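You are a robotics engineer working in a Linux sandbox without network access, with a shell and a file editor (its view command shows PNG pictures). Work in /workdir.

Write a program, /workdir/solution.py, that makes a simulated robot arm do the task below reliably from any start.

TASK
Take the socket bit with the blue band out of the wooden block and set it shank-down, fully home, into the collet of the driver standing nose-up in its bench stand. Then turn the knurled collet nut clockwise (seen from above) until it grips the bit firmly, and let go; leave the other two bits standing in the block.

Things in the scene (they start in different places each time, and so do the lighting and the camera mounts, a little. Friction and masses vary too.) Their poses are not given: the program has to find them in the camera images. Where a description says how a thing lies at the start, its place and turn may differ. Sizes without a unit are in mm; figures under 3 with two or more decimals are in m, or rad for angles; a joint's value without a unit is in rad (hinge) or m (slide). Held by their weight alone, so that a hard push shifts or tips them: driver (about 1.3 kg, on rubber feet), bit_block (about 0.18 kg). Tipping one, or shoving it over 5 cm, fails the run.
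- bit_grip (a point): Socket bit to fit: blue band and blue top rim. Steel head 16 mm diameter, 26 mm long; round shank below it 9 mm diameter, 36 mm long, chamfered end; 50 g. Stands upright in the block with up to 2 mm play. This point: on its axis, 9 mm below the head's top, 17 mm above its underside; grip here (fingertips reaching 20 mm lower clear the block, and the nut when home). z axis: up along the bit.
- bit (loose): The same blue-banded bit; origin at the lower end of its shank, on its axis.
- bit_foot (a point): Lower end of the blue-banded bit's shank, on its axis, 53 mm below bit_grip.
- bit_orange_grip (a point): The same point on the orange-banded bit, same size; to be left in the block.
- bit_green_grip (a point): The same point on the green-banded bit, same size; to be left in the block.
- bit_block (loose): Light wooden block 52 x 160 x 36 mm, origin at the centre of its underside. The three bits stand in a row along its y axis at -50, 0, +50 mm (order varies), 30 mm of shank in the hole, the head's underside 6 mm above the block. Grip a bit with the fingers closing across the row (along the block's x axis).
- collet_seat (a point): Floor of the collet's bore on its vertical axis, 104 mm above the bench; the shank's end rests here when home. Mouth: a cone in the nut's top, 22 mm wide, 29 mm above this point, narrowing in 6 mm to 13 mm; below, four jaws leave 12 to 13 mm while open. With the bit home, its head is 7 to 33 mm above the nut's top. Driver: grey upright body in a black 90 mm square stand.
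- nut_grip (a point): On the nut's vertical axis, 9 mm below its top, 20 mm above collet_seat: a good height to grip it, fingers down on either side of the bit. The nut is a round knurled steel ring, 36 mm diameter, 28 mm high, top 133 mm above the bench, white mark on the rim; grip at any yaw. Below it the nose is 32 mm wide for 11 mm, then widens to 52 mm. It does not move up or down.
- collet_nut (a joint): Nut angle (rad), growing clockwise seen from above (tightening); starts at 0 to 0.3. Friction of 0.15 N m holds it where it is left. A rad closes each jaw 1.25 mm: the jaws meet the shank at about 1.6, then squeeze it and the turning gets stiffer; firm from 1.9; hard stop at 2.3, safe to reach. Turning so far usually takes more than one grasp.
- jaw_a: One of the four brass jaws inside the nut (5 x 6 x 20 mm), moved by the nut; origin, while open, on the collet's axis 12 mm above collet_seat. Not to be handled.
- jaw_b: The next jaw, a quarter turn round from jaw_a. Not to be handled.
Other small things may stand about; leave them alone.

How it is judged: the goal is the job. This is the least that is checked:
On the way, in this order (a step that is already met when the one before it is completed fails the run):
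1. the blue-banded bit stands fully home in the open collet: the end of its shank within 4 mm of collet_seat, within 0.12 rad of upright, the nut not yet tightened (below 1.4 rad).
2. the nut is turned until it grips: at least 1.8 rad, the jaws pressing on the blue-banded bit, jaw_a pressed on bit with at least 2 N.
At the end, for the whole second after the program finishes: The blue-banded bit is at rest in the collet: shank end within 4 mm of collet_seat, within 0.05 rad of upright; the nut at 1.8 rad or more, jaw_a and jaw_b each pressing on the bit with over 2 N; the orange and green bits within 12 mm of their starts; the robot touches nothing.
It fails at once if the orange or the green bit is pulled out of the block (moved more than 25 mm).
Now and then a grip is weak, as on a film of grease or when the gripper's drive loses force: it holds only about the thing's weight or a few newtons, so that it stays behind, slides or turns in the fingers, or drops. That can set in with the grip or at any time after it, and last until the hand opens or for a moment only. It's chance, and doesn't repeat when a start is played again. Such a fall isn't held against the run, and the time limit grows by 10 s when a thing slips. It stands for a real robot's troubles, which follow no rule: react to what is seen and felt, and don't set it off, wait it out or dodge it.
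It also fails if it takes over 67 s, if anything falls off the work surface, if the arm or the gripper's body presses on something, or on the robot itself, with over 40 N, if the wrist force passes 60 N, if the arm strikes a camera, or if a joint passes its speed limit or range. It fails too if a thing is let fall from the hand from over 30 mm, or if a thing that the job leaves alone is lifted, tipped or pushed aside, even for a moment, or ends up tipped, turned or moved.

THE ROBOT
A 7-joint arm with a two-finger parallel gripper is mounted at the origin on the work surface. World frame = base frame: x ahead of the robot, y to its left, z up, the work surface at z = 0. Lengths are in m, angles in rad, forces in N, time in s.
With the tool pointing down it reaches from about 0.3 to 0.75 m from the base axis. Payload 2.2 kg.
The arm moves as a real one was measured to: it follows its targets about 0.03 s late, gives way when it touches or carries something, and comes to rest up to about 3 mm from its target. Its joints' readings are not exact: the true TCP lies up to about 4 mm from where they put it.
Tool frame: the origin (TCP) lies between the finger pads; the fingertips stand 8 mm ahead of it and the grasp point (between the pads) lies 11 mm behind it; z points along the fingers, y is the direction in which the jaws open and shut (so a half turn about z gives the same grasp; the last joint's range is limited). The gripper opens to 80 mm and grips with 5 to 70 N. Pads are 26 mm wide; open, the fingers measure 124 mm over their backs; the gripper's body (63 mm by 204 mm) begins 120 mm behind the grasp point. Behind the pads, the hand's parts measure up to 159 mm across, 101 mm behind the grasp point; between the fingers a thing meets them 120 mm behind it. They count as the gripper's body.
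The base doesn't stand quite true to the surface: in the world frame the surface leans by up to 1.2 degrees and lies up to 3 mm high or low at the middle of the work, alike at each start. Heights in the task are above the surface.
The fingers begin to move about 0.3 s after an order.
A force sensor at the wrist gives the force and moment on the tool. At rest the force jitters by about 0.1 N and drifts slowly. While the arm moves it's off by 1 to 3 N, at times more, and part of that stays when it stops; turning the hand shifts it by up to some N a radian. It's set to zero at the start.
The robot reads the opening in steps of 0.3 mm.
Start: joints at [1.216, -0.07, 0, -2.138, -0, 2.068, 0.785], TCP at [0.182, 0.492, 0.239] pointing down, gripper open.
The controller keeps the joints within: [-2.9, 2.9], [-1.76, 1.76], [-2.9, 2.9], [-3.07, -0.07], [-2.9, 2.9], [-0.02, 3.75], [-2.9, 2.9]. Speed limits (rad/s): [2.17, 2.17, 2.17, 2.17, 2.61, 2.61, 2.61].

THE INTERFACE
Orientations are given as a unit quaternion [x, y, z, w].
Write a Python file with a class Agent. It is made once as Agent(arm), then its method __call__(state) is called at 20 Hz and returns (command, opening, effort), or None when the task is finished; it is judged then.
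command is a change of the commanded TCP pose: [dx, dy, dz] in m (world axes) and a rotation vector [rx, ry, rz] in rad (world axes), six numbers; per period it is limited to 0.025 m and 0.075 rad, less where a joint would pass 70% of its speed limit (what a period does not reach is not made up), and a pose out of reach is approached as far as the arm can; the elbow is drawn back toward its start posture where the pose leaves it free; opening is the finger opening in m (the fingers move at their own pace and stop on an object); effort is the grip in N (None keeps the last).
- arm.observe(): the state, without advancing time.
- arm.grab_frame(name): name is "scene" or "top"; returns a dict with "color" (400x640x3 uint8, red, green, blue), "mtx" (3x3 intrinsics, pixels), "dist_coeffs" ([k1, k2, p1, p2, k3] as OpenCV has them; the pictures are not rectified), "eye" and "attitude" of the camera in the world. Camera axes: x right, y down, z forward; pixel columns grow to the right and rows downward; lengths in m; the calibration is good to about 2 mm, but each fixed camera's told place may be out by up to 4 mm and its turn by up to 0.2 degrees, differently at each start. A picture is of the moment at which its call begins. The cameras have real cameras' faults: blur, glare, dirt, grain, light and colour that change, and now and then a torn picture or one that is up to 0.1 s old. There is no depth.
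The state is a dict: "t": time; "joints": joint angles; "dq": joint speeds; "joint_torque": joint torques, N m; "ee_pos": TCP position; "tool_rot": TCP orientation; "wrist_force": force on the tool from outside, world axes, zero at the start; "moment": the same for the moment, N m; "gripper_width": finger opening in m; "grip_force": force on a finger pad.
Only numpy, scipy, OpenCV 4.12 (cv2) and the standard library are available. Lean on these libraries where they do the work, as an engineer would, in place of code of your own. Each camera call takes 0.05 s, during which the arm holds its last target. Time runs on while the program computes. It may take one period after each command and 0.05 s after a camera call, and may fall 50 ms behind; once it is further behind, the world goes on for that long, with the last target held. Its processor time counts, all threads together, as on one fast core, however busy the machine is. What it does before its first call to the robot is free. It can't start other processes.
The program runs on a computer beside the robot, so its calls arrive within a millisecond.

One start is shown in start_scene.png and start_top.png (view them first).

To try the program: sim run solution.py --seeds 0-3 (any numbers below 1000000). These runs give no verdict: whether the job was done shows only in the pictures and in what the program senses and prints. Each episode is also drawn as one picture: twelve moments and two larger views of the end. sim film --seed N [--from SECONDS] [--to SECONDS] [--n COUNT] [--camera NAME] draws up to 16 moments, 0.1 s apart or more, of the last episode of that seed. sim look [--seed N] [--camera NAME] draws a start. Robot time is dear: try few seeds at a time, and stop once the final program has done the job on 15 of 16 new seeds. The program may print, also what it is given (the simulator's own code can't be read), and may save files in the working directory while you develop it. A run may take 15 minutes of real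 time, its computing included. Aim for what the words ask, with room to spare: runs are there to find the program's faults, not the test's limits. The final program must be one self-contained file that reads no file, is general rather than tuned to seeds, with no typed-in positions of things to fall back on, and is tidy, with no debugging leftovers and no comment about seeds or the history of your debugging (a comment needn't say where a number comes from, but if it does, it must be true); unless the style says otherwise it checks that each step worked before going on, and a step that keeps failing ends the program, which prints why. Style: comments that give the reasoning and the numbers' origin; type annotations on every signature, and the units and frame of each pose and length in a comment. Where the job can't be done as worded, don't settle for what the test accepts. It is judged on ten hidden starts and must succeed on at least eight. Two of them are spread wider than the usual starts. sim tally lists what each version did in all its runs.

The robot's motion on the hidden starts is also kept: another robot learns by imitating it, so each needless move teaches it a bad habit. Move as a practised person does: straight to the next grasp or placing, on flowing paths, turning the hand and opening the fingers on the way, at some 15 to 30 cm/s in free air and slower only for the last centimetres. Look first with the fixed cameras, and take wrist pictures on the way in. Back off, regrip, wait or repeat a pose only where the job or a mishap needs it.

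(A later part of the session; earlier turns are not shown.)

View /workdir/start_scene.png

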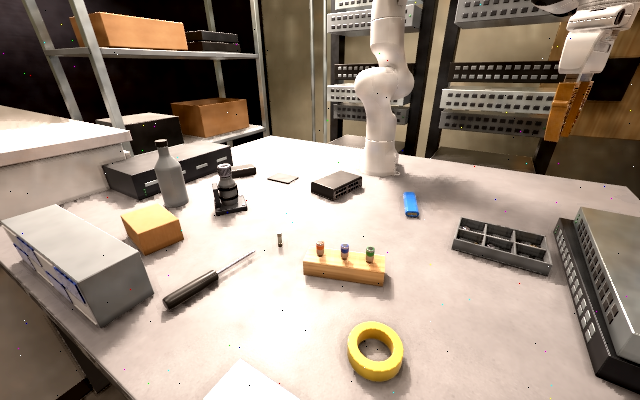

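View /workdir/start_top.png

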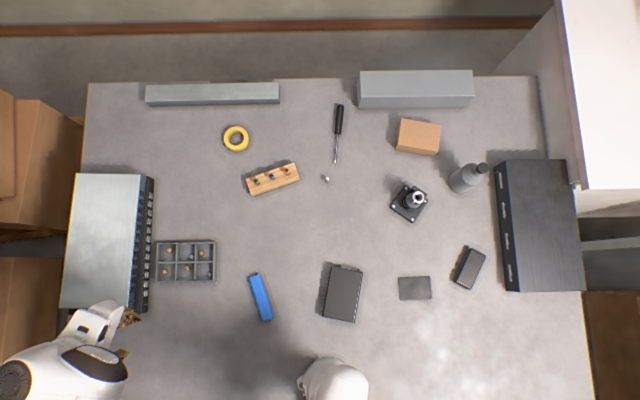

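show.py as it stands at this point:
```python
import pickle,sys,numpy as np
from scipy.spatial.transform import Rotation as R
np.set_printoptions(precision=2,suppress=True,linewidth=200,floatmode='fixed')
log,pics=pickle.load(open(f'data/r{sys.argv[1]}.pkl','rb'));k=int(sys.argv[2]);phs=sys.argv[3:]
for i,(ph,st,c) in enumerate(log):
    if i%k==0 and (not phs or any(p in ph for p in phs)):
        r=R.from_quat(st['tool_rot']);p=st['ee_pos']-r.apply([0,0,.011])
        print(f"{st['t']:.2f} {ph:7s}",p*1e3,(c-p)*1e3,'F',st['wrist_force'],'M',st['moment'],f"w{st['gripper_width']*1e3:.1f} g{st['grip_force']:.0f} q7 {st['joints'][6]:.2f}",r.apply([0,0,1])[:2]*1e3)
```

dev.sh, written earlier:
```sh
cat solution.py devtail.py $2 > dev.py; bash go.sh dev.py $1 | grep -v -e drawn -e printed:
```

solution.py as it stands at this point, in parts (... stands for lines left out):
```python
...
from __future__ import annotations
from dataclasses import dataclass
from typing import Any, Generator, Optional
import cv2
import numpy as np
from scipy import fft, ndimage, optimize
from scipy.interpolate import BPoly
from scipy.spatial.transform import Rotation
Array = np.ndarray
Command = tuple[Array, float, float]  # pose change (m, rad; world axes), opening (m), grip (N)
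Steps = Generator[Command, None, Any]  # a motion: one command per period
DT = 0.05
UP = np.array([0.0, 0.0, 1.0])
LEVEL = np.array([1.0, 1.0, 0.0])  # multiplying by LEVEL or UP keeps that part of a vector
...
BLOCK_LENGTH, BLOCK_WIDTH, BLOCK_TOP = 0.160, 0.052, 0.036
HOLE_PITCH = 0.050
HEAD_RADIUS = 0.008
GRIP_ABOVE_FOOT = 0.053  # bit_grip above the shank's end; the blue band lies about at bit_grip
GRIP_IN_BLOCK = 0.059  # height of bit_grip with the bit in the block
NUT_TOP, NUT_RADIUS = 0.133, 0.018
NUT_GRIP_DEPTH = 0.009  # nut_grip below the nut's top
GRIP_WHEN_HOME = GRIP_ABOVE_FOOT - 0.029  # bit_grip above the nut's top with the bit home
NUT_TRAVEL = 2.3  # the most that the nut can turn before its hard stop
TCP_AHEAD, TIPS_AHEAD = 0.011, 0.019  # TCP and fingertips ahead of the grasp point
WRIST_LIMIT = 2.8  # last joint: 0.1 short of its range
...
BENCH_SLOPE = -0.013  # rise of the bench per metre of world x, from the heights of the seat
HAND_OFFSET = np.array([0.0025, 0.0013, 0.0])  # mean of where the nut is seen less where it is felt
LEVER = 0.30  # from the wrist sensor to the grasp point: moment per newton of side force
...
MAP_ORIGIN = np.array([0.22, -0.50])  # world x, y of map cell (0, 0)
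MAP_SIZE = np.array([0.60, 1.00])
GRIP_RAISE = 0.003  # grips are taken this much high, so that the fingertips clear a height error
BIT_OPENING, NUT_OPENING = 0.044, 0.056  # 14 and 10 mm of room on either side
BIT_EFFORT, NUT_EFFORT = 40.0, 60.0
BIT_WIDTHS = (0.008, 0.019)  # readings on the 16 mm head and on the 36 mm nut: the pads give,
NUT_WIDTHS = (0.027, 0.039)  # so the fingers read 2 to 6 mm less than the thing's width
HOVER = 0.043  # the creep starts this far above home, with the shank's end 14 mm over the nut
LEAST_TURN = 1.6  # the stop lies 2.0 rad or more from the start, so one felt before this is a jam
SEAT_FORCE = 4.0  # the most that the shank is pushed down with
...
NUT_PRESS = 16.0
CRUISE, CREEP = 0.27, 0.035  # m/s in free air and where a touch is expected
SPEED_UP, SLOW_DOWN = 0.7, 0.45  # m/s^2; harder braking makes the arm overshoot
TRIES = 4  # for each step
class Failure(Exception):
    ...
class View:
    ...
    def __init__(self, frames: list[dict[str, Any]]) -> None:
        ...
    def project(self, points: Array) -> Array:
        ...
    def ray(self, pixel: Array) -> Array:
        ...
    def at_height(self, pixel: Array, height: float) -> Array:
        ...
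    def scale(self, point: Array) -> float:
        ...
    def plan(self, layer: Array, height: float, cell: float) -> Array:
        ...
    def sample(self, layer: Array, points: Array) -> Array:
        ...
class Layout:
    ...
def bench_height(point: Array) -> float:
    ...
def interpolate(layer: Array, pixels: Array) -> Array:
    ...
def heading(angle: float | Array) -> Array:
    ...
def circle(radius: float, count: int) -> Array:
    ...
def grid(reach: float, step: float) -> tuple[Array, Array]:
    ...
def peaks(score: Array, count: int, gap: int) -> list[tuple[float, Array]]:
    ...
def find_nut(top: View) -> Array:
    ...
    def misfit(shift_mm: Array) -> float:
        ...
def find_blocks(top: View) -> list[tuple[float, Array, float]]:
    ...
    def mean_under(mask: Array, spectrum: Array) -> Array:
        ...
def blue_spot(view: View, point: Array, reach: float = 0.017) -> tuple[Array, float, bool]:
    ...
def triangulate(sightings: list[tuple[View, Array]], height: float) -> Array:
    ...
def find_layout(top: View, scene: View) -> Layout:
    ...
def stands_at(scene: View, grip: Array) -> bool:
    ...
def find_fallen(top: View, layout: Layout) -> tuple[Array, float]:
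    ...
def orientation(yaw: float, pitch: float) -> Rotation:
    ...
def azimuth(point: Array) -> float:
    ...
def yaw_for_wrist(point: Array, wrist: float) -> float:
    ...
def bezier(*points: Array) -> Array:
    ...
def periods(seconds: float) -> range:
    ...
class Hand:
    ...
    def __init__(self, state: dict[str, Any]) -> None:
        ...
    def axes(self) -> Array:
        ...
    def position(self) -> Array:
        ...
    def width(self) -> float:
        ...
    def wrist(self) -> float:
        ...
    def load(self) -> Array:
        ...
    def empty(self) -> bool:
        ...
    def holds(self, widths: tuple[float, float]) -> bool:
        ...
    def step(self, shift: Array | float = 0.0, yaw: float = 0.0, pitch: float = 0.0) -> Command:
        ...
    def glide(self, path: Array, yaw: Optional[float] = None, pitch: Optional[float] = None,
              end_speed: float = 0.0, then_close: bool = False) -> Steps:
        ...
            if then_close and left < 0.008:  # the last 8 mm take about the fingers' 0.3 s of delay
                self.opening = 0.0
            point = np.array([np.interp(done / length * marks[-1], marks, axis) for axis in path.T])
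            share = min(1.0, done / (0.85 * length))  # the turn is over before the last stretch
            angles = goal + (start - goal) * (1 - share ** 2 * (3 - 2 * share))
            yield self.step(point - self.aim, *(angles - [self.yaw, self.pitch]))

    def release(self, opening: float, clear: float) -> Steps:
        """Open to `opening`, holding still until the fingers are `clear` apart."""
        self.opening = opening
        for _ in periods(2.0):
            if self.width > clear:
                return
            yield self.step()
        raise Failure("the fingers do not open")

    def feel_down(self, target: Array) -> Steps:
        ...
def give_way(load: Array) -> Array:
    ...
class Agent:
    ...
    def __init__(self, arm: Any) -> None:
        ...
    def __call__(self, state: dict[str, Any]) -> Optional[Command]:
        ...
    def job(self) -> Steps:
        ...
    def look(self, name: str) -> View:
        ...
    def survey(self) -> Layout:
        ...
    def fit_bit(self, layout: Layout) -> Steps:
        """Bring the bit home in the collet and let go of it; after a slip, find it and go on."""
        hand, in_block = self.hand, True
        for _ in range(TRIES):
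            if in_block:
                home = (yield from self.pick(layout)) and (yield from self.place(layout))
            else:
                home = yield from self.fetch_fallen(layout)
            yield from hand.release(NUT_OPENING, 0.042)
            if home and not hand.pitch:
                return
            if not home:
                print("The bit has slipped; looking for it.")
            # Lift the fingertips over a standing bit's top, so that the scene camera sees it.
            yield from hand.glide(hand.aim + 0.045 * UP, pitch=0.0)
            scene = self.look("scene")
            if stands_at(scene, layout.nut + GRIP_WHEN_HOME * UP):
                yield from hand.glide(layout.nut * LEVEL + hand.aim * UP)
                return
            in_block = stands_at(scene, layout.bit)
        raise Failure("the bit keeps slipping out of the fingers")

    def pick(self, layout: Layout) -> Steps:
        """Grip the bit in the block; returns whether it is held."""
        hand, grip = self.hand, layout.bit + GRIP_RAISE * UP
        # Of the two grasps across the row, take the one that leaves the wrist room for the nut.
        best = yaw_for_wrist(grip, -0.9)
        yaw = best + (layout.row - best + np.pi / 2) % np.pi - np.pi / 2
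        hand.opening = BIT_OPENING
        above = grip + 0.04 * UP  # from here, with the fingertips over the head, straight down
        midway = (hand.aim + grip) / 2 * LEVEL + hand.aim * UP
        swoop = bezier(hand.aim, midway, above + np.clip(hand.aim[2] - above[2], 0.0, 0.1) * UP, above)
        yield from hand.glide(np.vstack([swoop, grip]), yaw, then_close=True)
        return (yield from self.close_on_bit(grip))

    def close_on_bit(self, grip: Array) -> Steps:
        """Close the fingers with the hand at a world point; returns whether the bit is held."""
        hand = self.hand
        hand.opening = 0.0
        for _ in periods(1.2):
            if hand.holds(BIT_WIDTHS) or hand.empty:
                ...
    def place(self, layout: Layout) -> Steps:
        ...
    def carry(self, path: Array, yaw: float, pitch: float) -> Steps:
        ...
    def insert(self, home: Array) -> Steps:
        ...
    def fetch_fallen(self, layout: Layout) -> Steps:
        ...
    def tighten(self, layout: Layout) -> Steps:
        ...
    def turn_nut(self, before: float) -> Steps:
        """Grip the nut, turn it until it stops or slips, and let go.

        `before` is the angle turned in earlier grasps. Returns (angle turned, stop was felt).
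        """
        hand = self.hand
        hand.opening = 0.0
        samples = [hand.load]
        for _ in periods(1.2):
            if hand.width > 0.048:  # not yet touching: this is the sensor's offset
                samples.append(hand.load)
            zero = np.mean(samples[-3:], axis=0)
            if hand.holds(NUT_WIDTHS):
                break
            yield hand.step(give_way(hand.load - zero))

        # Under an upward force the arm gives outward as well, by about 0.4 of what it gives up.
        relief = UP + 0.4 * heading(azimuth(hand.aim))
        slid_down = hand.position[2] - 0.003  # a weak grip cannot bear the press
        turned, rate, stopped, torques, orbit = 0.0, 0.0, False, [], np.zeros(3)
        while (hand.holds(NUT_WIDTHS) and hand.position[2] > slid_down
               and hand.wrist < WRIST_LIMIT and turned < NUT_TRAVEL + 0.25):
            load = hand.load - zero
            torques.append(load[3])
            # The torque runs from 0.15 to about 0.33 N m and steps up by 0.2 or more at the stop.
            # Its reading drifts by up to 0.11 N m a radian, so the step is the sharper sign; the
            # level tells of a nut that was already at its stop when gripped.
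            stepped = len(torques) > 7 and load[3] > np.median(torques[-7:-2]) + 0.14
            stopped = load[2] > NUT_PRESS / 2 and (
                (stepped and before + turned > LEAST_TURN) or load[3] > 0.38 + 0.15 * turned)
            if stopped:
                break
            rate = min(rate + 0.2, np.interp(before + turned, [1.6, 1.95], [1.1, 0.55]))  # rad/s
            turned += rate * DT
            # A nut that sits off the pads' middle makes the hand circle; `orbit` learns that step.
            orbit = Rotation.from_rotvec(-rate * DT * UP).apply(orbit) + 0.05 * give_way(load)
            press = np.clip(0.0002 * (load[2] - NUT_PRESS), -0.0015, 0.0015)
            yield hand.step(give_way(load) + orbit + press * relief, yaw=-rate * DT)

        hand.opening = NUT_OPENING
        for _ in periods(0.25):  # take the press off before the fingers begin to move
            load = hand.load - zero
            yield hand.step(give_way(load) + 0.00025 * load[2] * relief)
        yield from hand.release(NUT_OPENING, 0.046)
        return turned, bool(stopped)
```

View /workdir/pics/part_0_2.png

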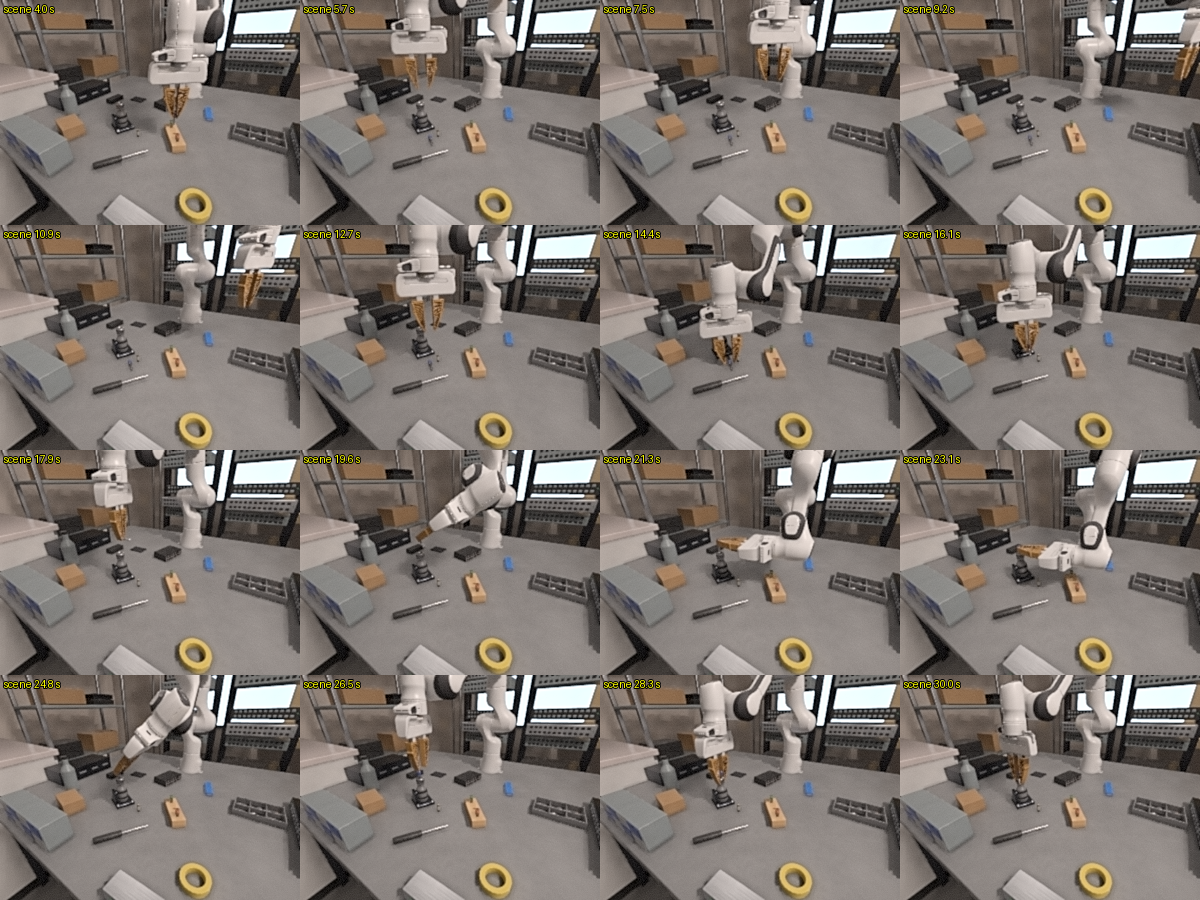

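```bash
cd /workdir; python3 - <<'E'
s=open('solution.py').read()
old=s[s.index("            yield from hand.release(NUT_OPENING, 0.042)\n"):s.index("            scene = self.look(\"scene\")\n            if stands_at")]
s=s.replace(old,'''            hand.opening = NUT_OPENING
            if not hand.empty:
                yield from hand.release(0.042)
            if home and not hand.pitch:
                return
            if not home:
                print("The bit has slipped or did not feel home; looking for it.")
            # Lift the fingertips over a standing bit's top, so that the scene camera sees it.
            yield from hand.glide(hand.aim + 0.045 * UP, pitch=0.0)
''')
s=s.replace('''    def release(self, opening: float, clear: float) -> Steps:
        """Open to `opening`, holding still until the fingers are `clear` apart."""
        self.opening = opening
''','''    def release(self, clear: float) -> Steps:
        """Hold still until the opening fingers are `clear` apart."""
''').replace("hand.release(NUT_OPENING, 0.046)","hand.release(0.046)")
open('solution.py','w').write(s)
E
cat > f_stay.py <<'E'

_B=Agent
class Agent(_B):
    n=0;m=0
    def __call__(s,st):
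        r=super().__call__(st)
        if r is None: return r
        ph=s.log[-1][0]
        if 'close_on_bit' in ph and st['gripper_width']<.03 or s.n: s.n+=1
        if 1<=s.n<=3: r=(r[0],.022,r[2])
        if 'turn_nut' in ph and st['grip_force']>40 or s.m: s.m+=1
        if not hasattr(s,'m0'): s.m0=np.random.default_rng().choice([8,25,38]);print('weak at',s.m0)
        if s.m0<=s.m<s.m0+12: r=(r[0],r[1],5.)
        return r
E
cat > f_miss.py <<'E'

_B=Agent
class Agent(_B):
    def survey(s):
        L=super().survey();a=np.random.default_rng().choice([1.57,-1.57,0.6]);print('miss dir',a);L.nut=L.nut+.0105*heading(L.row+a);return L
E
bash dev.sh 6-8 f_stay.py; bash dev.sh 10-12 f_miss.py
```

```text
seed 6: ran (18.15 s)
  peaks (forces smoothed over 0.04 s; joint_speed as a share of its limit): {'wrist_N': 16.57, 'joint_speed': 0.43}
    weak at 8
    The bit has slipped or did not feel home; looking for it.
    The nut is not at its stop yet; gripping it again.
    Done: the bit is in the collet and the nut is at its stop.
seed 7: ran (18.25 s)
  peaks (forces smoothed over 0.04 s; joint_speed as a share of its limit): {'wrist_N': 16.57, 'joint_speed': 0.43}
    weak at 25
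    The bit has slipped or did not feel home; looking for it.
    The nut is not at its stop yet; gripping it again.
    Done: the bit is in the collet and the nut is at its stop.
seed 8: ran (17.92 s, 0.12 s of it while the program computed)
  peaks (forces smoothed over 0.04 s; joint_speed as a share of its limit): {'wrist_N': 16.53, 'joint_speed': 0.43}
    weak at 25
    The bit has slipped or did not feel home; looking for it.
    The nut is not at its stop yet; gripping it again.
    Done: the bit is in the collet and the nut is at its stop.
3 run
seed 10: ran (16.62 s, 0.07 s of it while the program computed)
  peaks (forces smoothed over 0.04 s; joint_speed as a share of its limit): {'wrist_N': 16.64, 'joint_speed': 0.41}
    miss dir 1.57
    The shank has missed the collet's mouth; trying beside it.
    The bit has slipped or did not feel home; looking for it.
    Done: the bit is in the collet and the nut is at its stop.
seed 11: ran (15.3 s)
  peaks (forces smoothed over 0.04 s; joint_speed as a share of its limit): {'wrist_N': 16.34, 'joint_speed': 0.43}
    miss dir 1.57
    The shank has missed the collet's mouth; trying beside it.
    Done: the bit is in the collet and the nut is at its stop.
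seed 12: ran (14.36 s, 0.06 s of it while the program computed)
  peaks (forces smoothed over 0.04 s; joint_speed as a share of its limit): {'wrist_N': 6.19, 'joint_speed': 0.28}
    miss dir -1.57
    The shank has missed the collet's mouth; trying beside it.
    The shank has missed the collet's mouth; trying beside it.
    The bit has slipped or did not feel home; looking for it.
    Stopped: the bit has fallen too close to the driver to be picked up.
3 run
```

```bash
cd /workdir; python3 show.py 12 2 insert | cut -c1-200| sed 's/fit_bit.place.//'; echo; python3 show.py 10 2 insert | cut -c1-200| sed 's/fit_bit.place.//'; echo; python3 show.py 7 2 tighten | cut -c1-180|sed -n 14,60p; sim film --seed 12 --from 6 --to 11.5 --n 12
```

```text
4.96 insert/feel_down [519.98  -4.21 200.62] [2.68 0.84 0.74] F [-0.26  0.83 -0.97] M [ 0.08 -0.01  0.02] w12.6 g40 q7 -0.52 [-1.99 -4.36]
5.06 insert/feel_down [520.11  -4.11 199.57] [ 2.53  0.31 -1.71] F [-0.18  0.49  0.03] M [ 0.06 -0.03 -0.00] w12.6 g40 q7 -0.52 [-1.27 -3.47]
5.16 insert/feel_down [519.48  -5.70 196.82] [ 3.21  1.77 -2.46] F [-0.55 -0.07  0.14] M [-0.04 -0.01  0.00] w12.6 g40 q7 -0.52 [-1.73 -3.50]
5.26 insert/feel_down [519.53  -5.63 192.30] [ 3.16  1.69 -1.41] F [-0.05 -0.13 -0.29] M [-0.01 -0.00  0.01] w12.6 g40 q7 -0.52 [-1.89 -3.64]
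5.36 insert/feel_down [519.86  -4.88 188.40] [ 2.82  0.95 -1.01] F [-0.09  0.32 -0.56] M [ 0.05 -0.01  0.01] w12.6 g40 q7 -0.52 [-1.86 -3.98]
5.46 insert/feel_down [520.68  -4.95 187.66] [ 1.64  1.04 -1.37] F [-0.73 -0.01  3.26] M [0.03 0.09 0.01] w12.6 g40 q7 -0.52 [ 0.83 -3.82]
5.56 insert/feel_down [520.27  -5.26 187.27] [ 2.05  1.35 -2.37] F [-0.08 -0.11  0.90] M [-0.00 -0.07  0.02] w14.4 g4 q7 -0.53 [-0.01 -3.57]
5.66 insert/feel_down [519.35  -5.24 184.57] [ 2.96  1.33 -2.70] F [-0.27 -0.13  0.25] M [-0.01 -0.04 -0.00] w14.7 g3 q7 -0.53 [-1.28 -3.49]
5.76 insert/feel_down [520.45  -5.06 183.37] [ 1.35  1.14 -2.30] F [-0.68 -0.00  5.23] M [-0.07  0.13  0.01] w10.6 g40 q7 -0.53 [ 2.42 -3.67]
5.86 insert/feel_down [520.52  -5.28 183.55] [ 0.98  1.25 -1.84] F [-1.04 -0.03  4.45] M [ 0.03  0.23 -0.01] w10.6 g40 q7 -0.53 [ 2.78 -3.69]
5.96 insert/glide [520.31  -5.31 184.06] [1.22 1.27 1.24] F [-0.23  0.04 -0.55] M [ 0.01 -0.01  0.01] w10.6 g40 q7 -0.53 [ 2.65 -3.54]
6.06 insert/glide [520.24  -5.13 187.23] [2.31 0.93 5.89] F [-0.56  0.13 -1.65] M [ 0.03  0.07 -0.02] w10.6 g40 q7 -0.53 [ 2.14 -2.89]
6.16 insert/glide [522.69  -5.26 196.59] [2.60 0.60 1.49] F [-0.72 -0.36  0.80] M [ 0.04 -0.01  0.02] w10.6 g40 q7 -0.53 [ 4.74 -1.82]
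6.26 insert/glide [524.99  -6.09 201.88] [ 3.16  0.96 -2.42] F [-0.50 -0.06  0.92] M [ 0.02 -0.03  0.02] w10.6 g40 q7 -0.53 [ 3.74 -2.13]
6.36 insert/glide [526.00  -6.77 200.17] [ 3.30  1.44 -0.62] F [ 0.22 -0.37 -0.65] M [ 0.00 -0.03  0.01] w10.6 g40 q7 -0.53 [ 0.29 -3.47]
6.46 insert/feel_down [526.45  -6.58 197.19] [ 3.24  1.32 -1.14] F [ 0.14 -0.29 -0.71] M [0.03 0.01 0.00] w10.6 g40 q7 -0.53 [-2.23 -3.92]
6.56 insert/feel_down [527.16  -6.36 194.25] [ 2.57  1.04 -1.70] F [-0.48 -0.16 -0.31] M [ 0.06 -0.05  0.01] w10.6 g40 q7 -0.53 [-1.57 -3.82]
6.66 insert/feel_down [526.74  -6.64 190.50] [ 2.90  1.25 -1.45] F [-0.36 -0.34 -0.06] M [ 0.01 -0.00 -0.00] w10.6 g40 q7 -0.53 [-2.15 -3.87]
6.76 insert/feel_down [526.64  -6.79 187.01] [ 3.00  1.39 -1.16] F [-0.14  0.01  0.24] M [ 0.01 -0.00  0.00] w10.6 g40 q7 -0.53 [-1.75 -3.87]
6.86 insert/feel_down [526.76  -6.63 184.10] [ 2.89  1.24 -1.25] F [-0.01  0.06 -0.06] M [ 0.04 -0.01  0.01] w10.6 g40 q7 -0.53 [-1.63 -3.86]
6.96 insert/feel_down [527.46  -6.56 183.43] [ 1.96  1.14 -1.68] F [-0.25  0.18  3.43] M [0.00 0.09 0.00] w10.6 g40 q7 -0.53 [ 0.50 -3.83]
7.06 insert/feel_down [527.46  -6.70 183.43] [ 1.82  1.25 -1.93] F [-0.32  0.09  3.08] M [ 0.03  0.14 -0.00] w10.6 g40 q7 -0.53 [ 0.53 -3.76]
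7.16 insert/glide [527.63  -6.66 183.87] [1.61 1.23 1.30] F [-0.37 -0.00 -0.09] M [ 0.01  0.01 -0.01] w10.6 g40 q7 -0.53 [ 1.39 -3.62]
7.26 insert/glide [527.36  -6.36 187.21] [-0.18  1.51  6.37] F [-0.34 -0.38 -1.82] M [-0.02 -0.07 -0.01] w10.6 g40 q7 -0.53 [ 2.26 -2.89]
7.36 insert/glide [523.77  -4.82 196.81] [-1.86  1.42  1.53] F [ 0.23 -0.49  0.97] M [-0.02 -0.12  0.01] w10.6 g40 q7 -0.53 [ 1.80 -0.34]
7.46 insert/glide [517.52  -2.66 202.50] [ 0.52  0.34 -3.20] F [-0.60  0.13  1.74] M [0.04 0.04 0.01] w10.6 g40 q7 -0.53 [1.02 2.22]
7.56 insert/glide [512.88  -1.79 200.05] [ 2.91  0.09 -0.62] F [-0.57 -0.17 -0.89] M [0.03 0.09 0.00] w10.6 g40 q7 -0.53 [-3.32  2.04]
7.66 insert/feel_down [512.76  -1.97 198.42] [ 3.23 -0.03 -0.74] F [-0.26  0.03 -0.12] M [ 0.03 -0.01  0.01] w10.6 g40 q7 -0.53 [-1.26  1.46]
7.76 insert/feel_down [513.21  -2.79 196.83] [ 2.94  0.37 -2.65] F [-0.20 -0.05  0.48] M [-0.01 -0.02  0.01] w10.6 g40 q7 -0.53 [-0.90  1.04]
7.86 insert/feel_down [513.19  -3.20 192.33] [ 3.01  0.77 -1.65] F [-0.15 -0.37 -0.16] M [ 0.01 -0.00  0.01] w10.6 g40 q7 -0.53 [-2.38  0.27]
7.96 insert/feel_down [513.41  -2.96 188.01] [ 2.79  0.52 -0.83] F [-0.49  0.06 -0.45] M [ 0.04 -0.03  0.01] w10.6 g40 q7 -0.53 [-2.00 -0.40]
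8.06 insert/feel_down [513.38  -3.00 185.00] [ 2.82  0.57 -1.32] F [-0.47 -0.15 -0.22] M [ 0.03 -0.02  0.02] w10.6 g40 q7 -0.53 [-1.68 -0.82]
8.16 insert/feel_down [513.24  -3.27 181.93] [ 2.96  0.83 -1.75] F [-0.57 -0.00 -0.41] M [0.01 0.01 0.01] w10.6 g40 q7 -0.53 [-1.72 -1.22]
8.26 insert/feel_down [513.20  -3.30 178.22] [ 3.00  0.87 -1.54] F [-0.67  0.17  0.63] M [ 0.20  0.21 -0.00] w10.6 g40 q7 -0.53 [-1.96 -1.70]
8.36 insert/feel_down [513.18  -2.74 176.20] [ 2.51  0.60 -1.04] F [-2.01  0.44  3.46] M [0.21 0.49 0.00] w10.6 g40 q7 -0.53 [-1.73 -1.97]
8.46 insert/feel_down [513.20  -2.48 176.28] [ 1.80  0.64 -1.74] F [-1.15  0.27  3.49] M [0.14 0.27 0.01] w10.6 g40 q7 -0.53 [-1.56 -2.01]

6.07 insert/feel_down [ 615.25 -310.69  199.08] [ 1.18  0.08 -0.95] F [ 0.20 -0.87 -0.22] M [ 0.05 -0.11 -0.04] w12.6 g40 q7 -1.60 [0.59 0.34]
6.17 insert/feel_down [ 614.36 -311.06  196.09] [ 1.57 -0.08 -1.47] F [ 0.12 -1.55 -0.58] M [ 0.04 -0.07 -0.03] w12.6 g40 q7 -1.59 [-0.53  0.48]
6.27 insert/feel_down [ 613.28 -312.08  192.12] [ 2.60  0.76 -1.00] F [-0.31 -1.85 -0.97] M [-0.03 -0.03 -0.02] w12.6 g40 q7 -1.59 [-0.10  1.01]
6.37 insert/feel_down [ 613.32 -312.00  188.75] [ 2.56  0.69 -1.13] F [-0.15 -1.30 -0.85] M [ 0.02 -0.05 -0.04] w12.6 g40 q7 -1.59 [0.41 1.05]
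6.47 insert/feel_down [ 613.94 -311.82  186.41] [ 1.94  0.50 -2.29] F [-0.98 -0.74  5.25] M [ 0.15  0.27 -0.05] w12.6 g40 q7 -1.59 [ 0.96 -0.61]
6.57 insert/feel_down [ 614.15 -311.92  186.57] [ 1.31  0.73 -1.54] F [-0.45 -0.93  3.25] M [ 0.11  0.09 -0.04] w12.6 g40 q7 -1.58 [ 1.87 -0.63]
6.67 insert/feel_down [ 614.10 -311.98  186.74] [ 1.25  0.84 -0.15] F [-0.06 -1.17  1.42] M [ 0.10 -0.01 -0.05] w12.6 g40 q7 -1.58 [ 2.17 -0.03]
6.77 insert/glide [ 614.21 -312.17  187.84] [1.39 1.12 3.99] F [-0.21 -1.46 -1.63] M [ 0.01 -0.03 -0.04] w12.6 g40 q7 -1.58 [ 2.85 -1.27]
6.87 insert/glide [ 615.58 -312.01  194.63] [2.17 1.62 4.66] F [-0.57 -1.53 -0.86] M [-0.02 -0.01 -0.03] w12.9 g12 q7 -1.57 [ 4.95 -2.51]
6.97 insert/glide [ 618.28 -310.27  203.50] [ 2.61  0.85 -1.38] F [ 0.31 -1.60  0.70] M [ 0.01 -0.07 -0.05] w14.2 g5 q7 -1.57 [ 5.72 -1.09]
7.07 insert/glide [ 620.34 -308.38  204.81] [ 2.87 -0.32 -2.22] F [ 0.20 -1.04 -0.07] M [ 0.08 -0.05 -0.04] w9.5 g40 q7 -1.56 [ 3.83 -0.11]
7.17 insert/feel_down [ 621.07 -308.23  201.29] [ 2.31 -0.87 -0.45] F [ 0.34 -1.25 -1.23] M [ 0.06 -0.07 -0.03] w9.5 g40 q7 -1.56 [0.02 0.33]
7.27 insert/feel_down [ 621.04 -309.95  198.16] [ 2.27  0.15 -0.82] F [ 0.09 -1.90 -0.55] M [ 0.02 -0.06 -0.05] w9.5 g40 q7 -1.56 [-0.23  0.45]
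7.37 insert/feel_down [ 620.85 -310.84  195.21] [ 2.40  1.24 -1.37] F [-0.26 -1.71 -0.32] M [-0.05 -0.06 -0.04] w9.5 g40 q7 -1.56 [0.28 0.99]
7.47 insert/feel_down [ 620.85 -309.94  191.62] [ 2.41  0.33 -1.28] F [-0.06 -0.71 -0.62] M [ 0.02 -0.06 -0.03] w9.5 g40 q7 -1.55 [-0.07  1.22]
7.57 insert/feel_down [ 621.10 -309.52  187.99] [ 2.15 -0.09 -1.01] F [-0.40 -1.14 -0.60] M [ 0.05 -0.08 -0.04] w9.5 g40 q7 -1.55 [-0.05  0.57]
7.67 insert/feel_down [ 621.33 -309.76  184.75] [ 1.92  0.15 -1.27] F [ 0.69 -1.13  0.19] M [ 0.15 -0.27 -0.04] w9.5 g40 q7 -1.55 [0.94 0.88]
7.77 insert/feel_down [ 622.04 -309.45  182.12] [ 1.60  0.13 -1.65] F [ 0.84 -1.13  0.09] M [ 0.17 -0.33 -0.07] w9.5 g40 q7 -1.55 [2.73 1.42]
7.87 insert/feel_down [ 622.40 -308.77  178.87] [ 1.71 -0.24 -1.68] F [ 0.75 -1.18 -0.26] M [ 0.14 -0.27 -0.06] w9.5 g40 q7 -1.55 [1.87 1.41]
7.97 insert/feel_down [ 622.56 -308.71  175.02] [ 1.87 -0.05 -1.20] F [ 0.27 -1.55 -0.24] M [ 0.07 -0.19 -0.03] w9.5 g40 q7 -1.55 [0.92 0.89]
8.07 insert/feel_down [ 622.62 -308.75  171.41] [ 2.01  0.17 -1.05] F [ 0.32 -1.38 -0.60] M [ 0.09 -0.17 -0.03] w9.5 g40 q7 -1.54 [0.70 1.12]
8.17 insert/feel_down [ 622.62 -308.64  168.12] [ 2.10  0.15 -1.27] F [ 0.14 -0.69 -0.10] M [ 0.06 -0.13 -0.05] w9.5 g40 q7 -1.54 [0.52 1.08]
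8.27 insert/feel_down [ 622.62 -308.61  164.75] [ 2.10  0.12 -1.30] F [ 0.21 -0.80 -0.44] M [ 0.08 -0.13 -0.04] w9.5 g40 q7 -1.54 [0.45 0.88]
8.37 insert/feel_down [ 623.17 -309.17  163.48] [ 1.35  0.79 -0.91] F [ 0.13 -1.22  1.85] M [ 0.11 -0.07 -0.03] w9.5 g40 q7 -1.54 [ 2.48 -0.78]
8.47 insert/feel_down [ 623.15 -309.10  163.38] [ 1.25  0.83 -1.99] F [-0.10 -1.09  3.48] M [ 0.11  0.04 -0.04] w9.5 g40 q7 -1.54 [ 2.49 -0.29]

11.95 tighten/turn_nut [ 439.97 -134.32  128.33] [-2.25  2.33 -7.89] F [ 1.64  0.87 15.53] M [0.03 0.02 0.19] w33.0 g60 q7 -0.94 [ 8.17 -2.20]
12.05 tighten/turn_nut [ 439.88 -134.29  128.32] [-2.46  2.43 -8.04] F [ 1.17  0.96 15.87] M [0.06 0.01 0.20] w33.0 g60 q7 -0.83 [ 8.17 -2.11]
12.15 tighten/turn_nut [ 439.79 -134.24  128.31] [-2.55  2.53 -8.12] F [ 1.68  0.06 16.03] M [-0.00 -0.04  0.18] w33.0 g60 q7 -0.72 [ 8.34 -2.13]
12.25 tighten/turn_nut [ 439.73 -134.19  128.30] [-2.54  2.59 -8.09] F [ 2.39 -0.42 16.59] M [ 0.03 -0.07  0.17] w33.0 g60 q7 -0.61 [ 8.52 -2.17]
12.35 tighten/turn_nut [ 439.68 -134.15  128.31] [-2.50  2.67 -8.00] F [ 2.08 -0.93 15.82] M [ 0.01 -0.10  0.18] w33.0 g60 q7 -0.50 [ 8.53 -2.16]
12.45 tighten/turn_nut [ 439.64 -134.09  128.30] [-2.49  2.74 -8.04] F [ 1.73 -1.50 16.38] M [-0.00 -0.09  0.20] w33.0 g60 q7 -0.39 [ 8.50 -2.16]
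12.55 tighten/turn_nut [ 439.61 -134.04  128.30] [-2.39  2.77 -7.97] F [ 1.77 -1.51 15.42] M [-0.01 -0.07  0.16] w33.0 g60 q7 -0.28 [ 8.49 -2.15]
12.65 tighten/turn_nut [ 439.57 -133.99  128.29] [-2.40  2.83 -8.19] F [ 1.85 -1.03 16.20] M [-0.03 -0.10  0.16] w33.0 g60 q7 -0.17 [ 8.44 -2.15]
12.75 tighten/turn_nut [ 439.56 -133.98  126.26] [-0.58  2.24 -4.00] F [ 1.96 -3.46  8.52] M [-0.64 -0.61 -0.05] w35.3 g5 q7 -0.09 [10.55 -3.37]
12.85 tighten/turn_nut [ 439.68 -134.14  127.05] [ 1.21  1.02 -1.35] F [ 2.60 -2.24 -0.47] M [-0.24 -0.70  0.02] w35.3 g5 q7 -0.09 [ 7.73 -3.44]
12.95 tighten/turn_nut [ 439.99 -134.25  126.89] [ 1.88  0.80 -1.09] F [ 0.33 -1.26  2.65] M [ 0.01 -0.01  0.02] w35.3 g5 q7 -0.09 [ 4.49 -2.48]
13.05 tighten/turn_nut/release [ 439.91 -134.22  127.01] [ 1.96  0.78 -1.21] F [ 0.27 -1.37  0.26] M [ 0.03 -0.03 -0.01] w37.4 g0 q7 -0.09 [ 2.97 -2.03]
13.15 tighten/turn_nut/release [ 439.37 -134.06  126.40] [ 2.50  0.61 -0.60] F [ 0.13 -1.37  0.02] M [ 0.02  0.00 -0.01] w46.2 g0 q7 -0.09 [ 0.82 -1.38]
13.25 tighten/glide [ 439.62 -134.14  126.61] [2.25 0.69 1.38] F [ 0.24 -1.35 -0.17] M [ 0.02  0.01 -0.01] w54.2 g0 q7 -0.09 [ 1.14 -1.48]
13.35 tighten/turn_nut [ 440.01 -134.26  127.43] [1.87 0.81 0.56] F [ 0.43 -1.67  0.24] M [ 0.04 -0.01 -0.01] w55.7 g0 q7 -0.09 [ 1.16 -1.49]
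13.45 tighten/turn_nut [ 439.92 -134.23  127.55] [1.96 0.80 0.44] F [ 0.16 -1.59  0.11] M [ 0.03  0.02 -0.03] w56.0 g0 q7 -0.09 [ 0.76 -1.37]
13.55 tighten/turn_nut [ 439.92 -134.23  127.55] [1.95 0.78 0.44] F [ 0.16 -1.57  0.13] M [ 0.05 -0.00 -0.01] w49.8 g0 q7 -0.09 [ 0.74 -1.36]
13.65 tighten/turn_nut [ 439.92 -134.23  127.56] [1.97 0.80 0.44] F [ 0.20 -1.61  0.11] M [0.03 0.02 0.00] w40.2 g0 q7 -0.09 [ 0.74 -1.36]
13.75 tighten/turn_nut [ 439.91 -134.31  127.57] [2.09 0.68 0.43] F [ 1.22 -1.71 -1.17] M [ 0.04 -0.26  0.04] w33.0 g60 q7 -0.09 [ 0.77 -1.37]
13.85 tighten/turn_nut [ 439.82 -134.29  127.45] [ 1.59  1.07 -2.46] F [ 1.29 -1.45  2.19] M [ 0.09 -0.24  0.18] w33.0 g60 q7 -0.07 [ 0.87 -0.93]
13.95 tighten/turn_nut [ 439.77 -134.24  127.21] [ 0.69  1.57 -5.22] F [-1.38 -1.17 10.51] M [0.23 0.42 0.17] w33.0 g60 q7 -0.01 [ 1.68 -0.04]
14.05 tighten/turn_nut [ 439.62 -134.14  127.09] [-0.54  2.04 -6.86] F [-1.06 -1.82 14.18] M [0.19 0.34 0.18] w33.0 g60 q7 0.09 [3.02 0.19]
14.15 tighten/turn_nut [ 439.45 -134.01  127.04] [-1.10  2.23 -7.42] F [-0.55 -2.06 15.67] M [0.04 0.14 0.16] w33.0 g60 q7 0.20 [ 5.79 -0.94]
14.25 tighten/turn_nut [ 439.38 -133.92  127.02] [-1.29  2.24 -7.56] F [-0.44 -2.62 15.62] M [0.02 0.07 0.15] w33.0 g60 q7 0.31 [ 6.92 -1.55]
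14.35 tighten/turn_nut [ 439.35 -133.84  127.00] [-1.56  2.25 -7.76] F [-0.06 -2.78 15.64] M [-0.02  0.11  0.15] w33.0 g60 q7 0.40 [ 6.78 -1.84]
14.45 tighten/turn_nut [ 439.31 -133.78  126.99] [-1.73  2.15 -7.89] F [-0.17 -2.58 15.12] M [-0.06  0.03  0.15] w33.0 g60 q7 0.49 [ 6.96 -2.18]
14.55 tighten/turn_nut [ 439.28 -133.73  126.98] [-1.87  2.06 -8.08] F [ 0.03 -2.14 15.94] M [-0.05  0.02  0.18] w33.0 g60 q7 0.56 [ 7.25 -2.50]
14.65 tighten/turn_nut [ 439.27 -133.69  126.97] [-1.95  1.96 -8.14] F [-0.49 -2.46 16.12] M [-0.04  0.01  0.18] w33.0 g60 q7 0.62 [ 7.32 -2.70]
14.75 tighten/turn_nut [ 439.27 -133.66  126.98] [-1.97  1.87 -8.05] F [-0.55 -2.26 16.32] M [-0.01  0.01  0.21] w33.0 g60 q7 0.67 [ 7.29 -2.83]
14.85 tighten/turn_nut [ 439.27 -133.63  126.99] [-1.97  1.81 -7.92] F [ 0.21 -2.39 16.37] M [0.00 0.01 0.18] w33.0 g60 q7 0.73 [ 7.27 -2.95]
14.95 tighten/turn_nut [ 439.27 -133.60  126.99] [-1.96  1.73 -7.77] F [-0.10 -2.44 16.14] M [-0.01  0.02  0.19] w33.0 g60 q7 0.78 [ 7.26 -3.04]
15.05 tighten/turn_nut [ 439.27 -133.56  126.98] [-2.02  1.69 -7.82] F [-0.08 -2.28 16.40] M [ 0.01 -0.00  0.20] w33.0 g60 q7 0.84 [ 7.21 -3.09]
15.15 tighten/turn_nut [ 439.28 -133.52  127.00] [-2.01  1.64 -7.70] F [-0.14 -1.92 15.69] M [0.02 0.03 0.20] w33.0 g60 q7 0.89 [ 7.22 -3.15]
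15.25 tighten/turn_nut [ 439.25 -133.48  126.98] [-2.12  1.62 -7.83] F [ 0.01 -2.40 15.74] M [-0.00 -0.01  0.22] w33.0 g60 q7 0.95 [ 7.17 -3.18]
15.35 tighten/turn_nut [ 439.25 -133.44  126.97] [-2.11  1.55 -7.85] F [-0.21 -2.59 15.52] M [ 0.10 -0.10  0.41] w33.0 g60 q7 1.00 [ 7.14 -3.20]
15.45 tighten/turn_nut [ 439.39 -133.44  127.32] [ 0.14  0.39 -2.03] F [ 0.61 -3.18  3.67] M [-0.21 -0.28  0.29] w33.0 g60 q7 1.01 [ 7.04 -3.23]
15.55 tighten/turn_nut [ 439.17 -133.91  127.58] [ 1.42  0.23 -1.30] F [ 0.58 -3.22  1.27] M [ 0.07 -0.39  0.18] w33.0 g60 q7 1.01 [ 5.19 -2.65]
15.65 tighten/turn_nut/release [ 439.30 -133.94  127.59] [ 1.73  0.26 -1.02] F [ 0.17 -2.39  1.18] M [ 0.22 -0.25  0.16] w33.0 g60 q7 1.01 [ 3.41 -2.05]
15.75 tighten/turn_nut/release [ 439.07 -133.62  127.20] [ 1.96 -0.07 -0.64] F [-1.29 -3.78 -0.25] M [ 0.04  0.03 -0.06] w39.5 g0 q7 1.01 [ 2.04 -0.72]
15.85 tighten/turn_nut/release [ 438.49 -133.91  126.83] [ 2.54  0.23 -0.26] F [-1.54 -3.33  0.10] M [ 0.04  0.03 -0.05] w48.8 g0 q7 1.01 [ 0.39 -0.10]
picture: /workdir/pics/part_1_12.png
```

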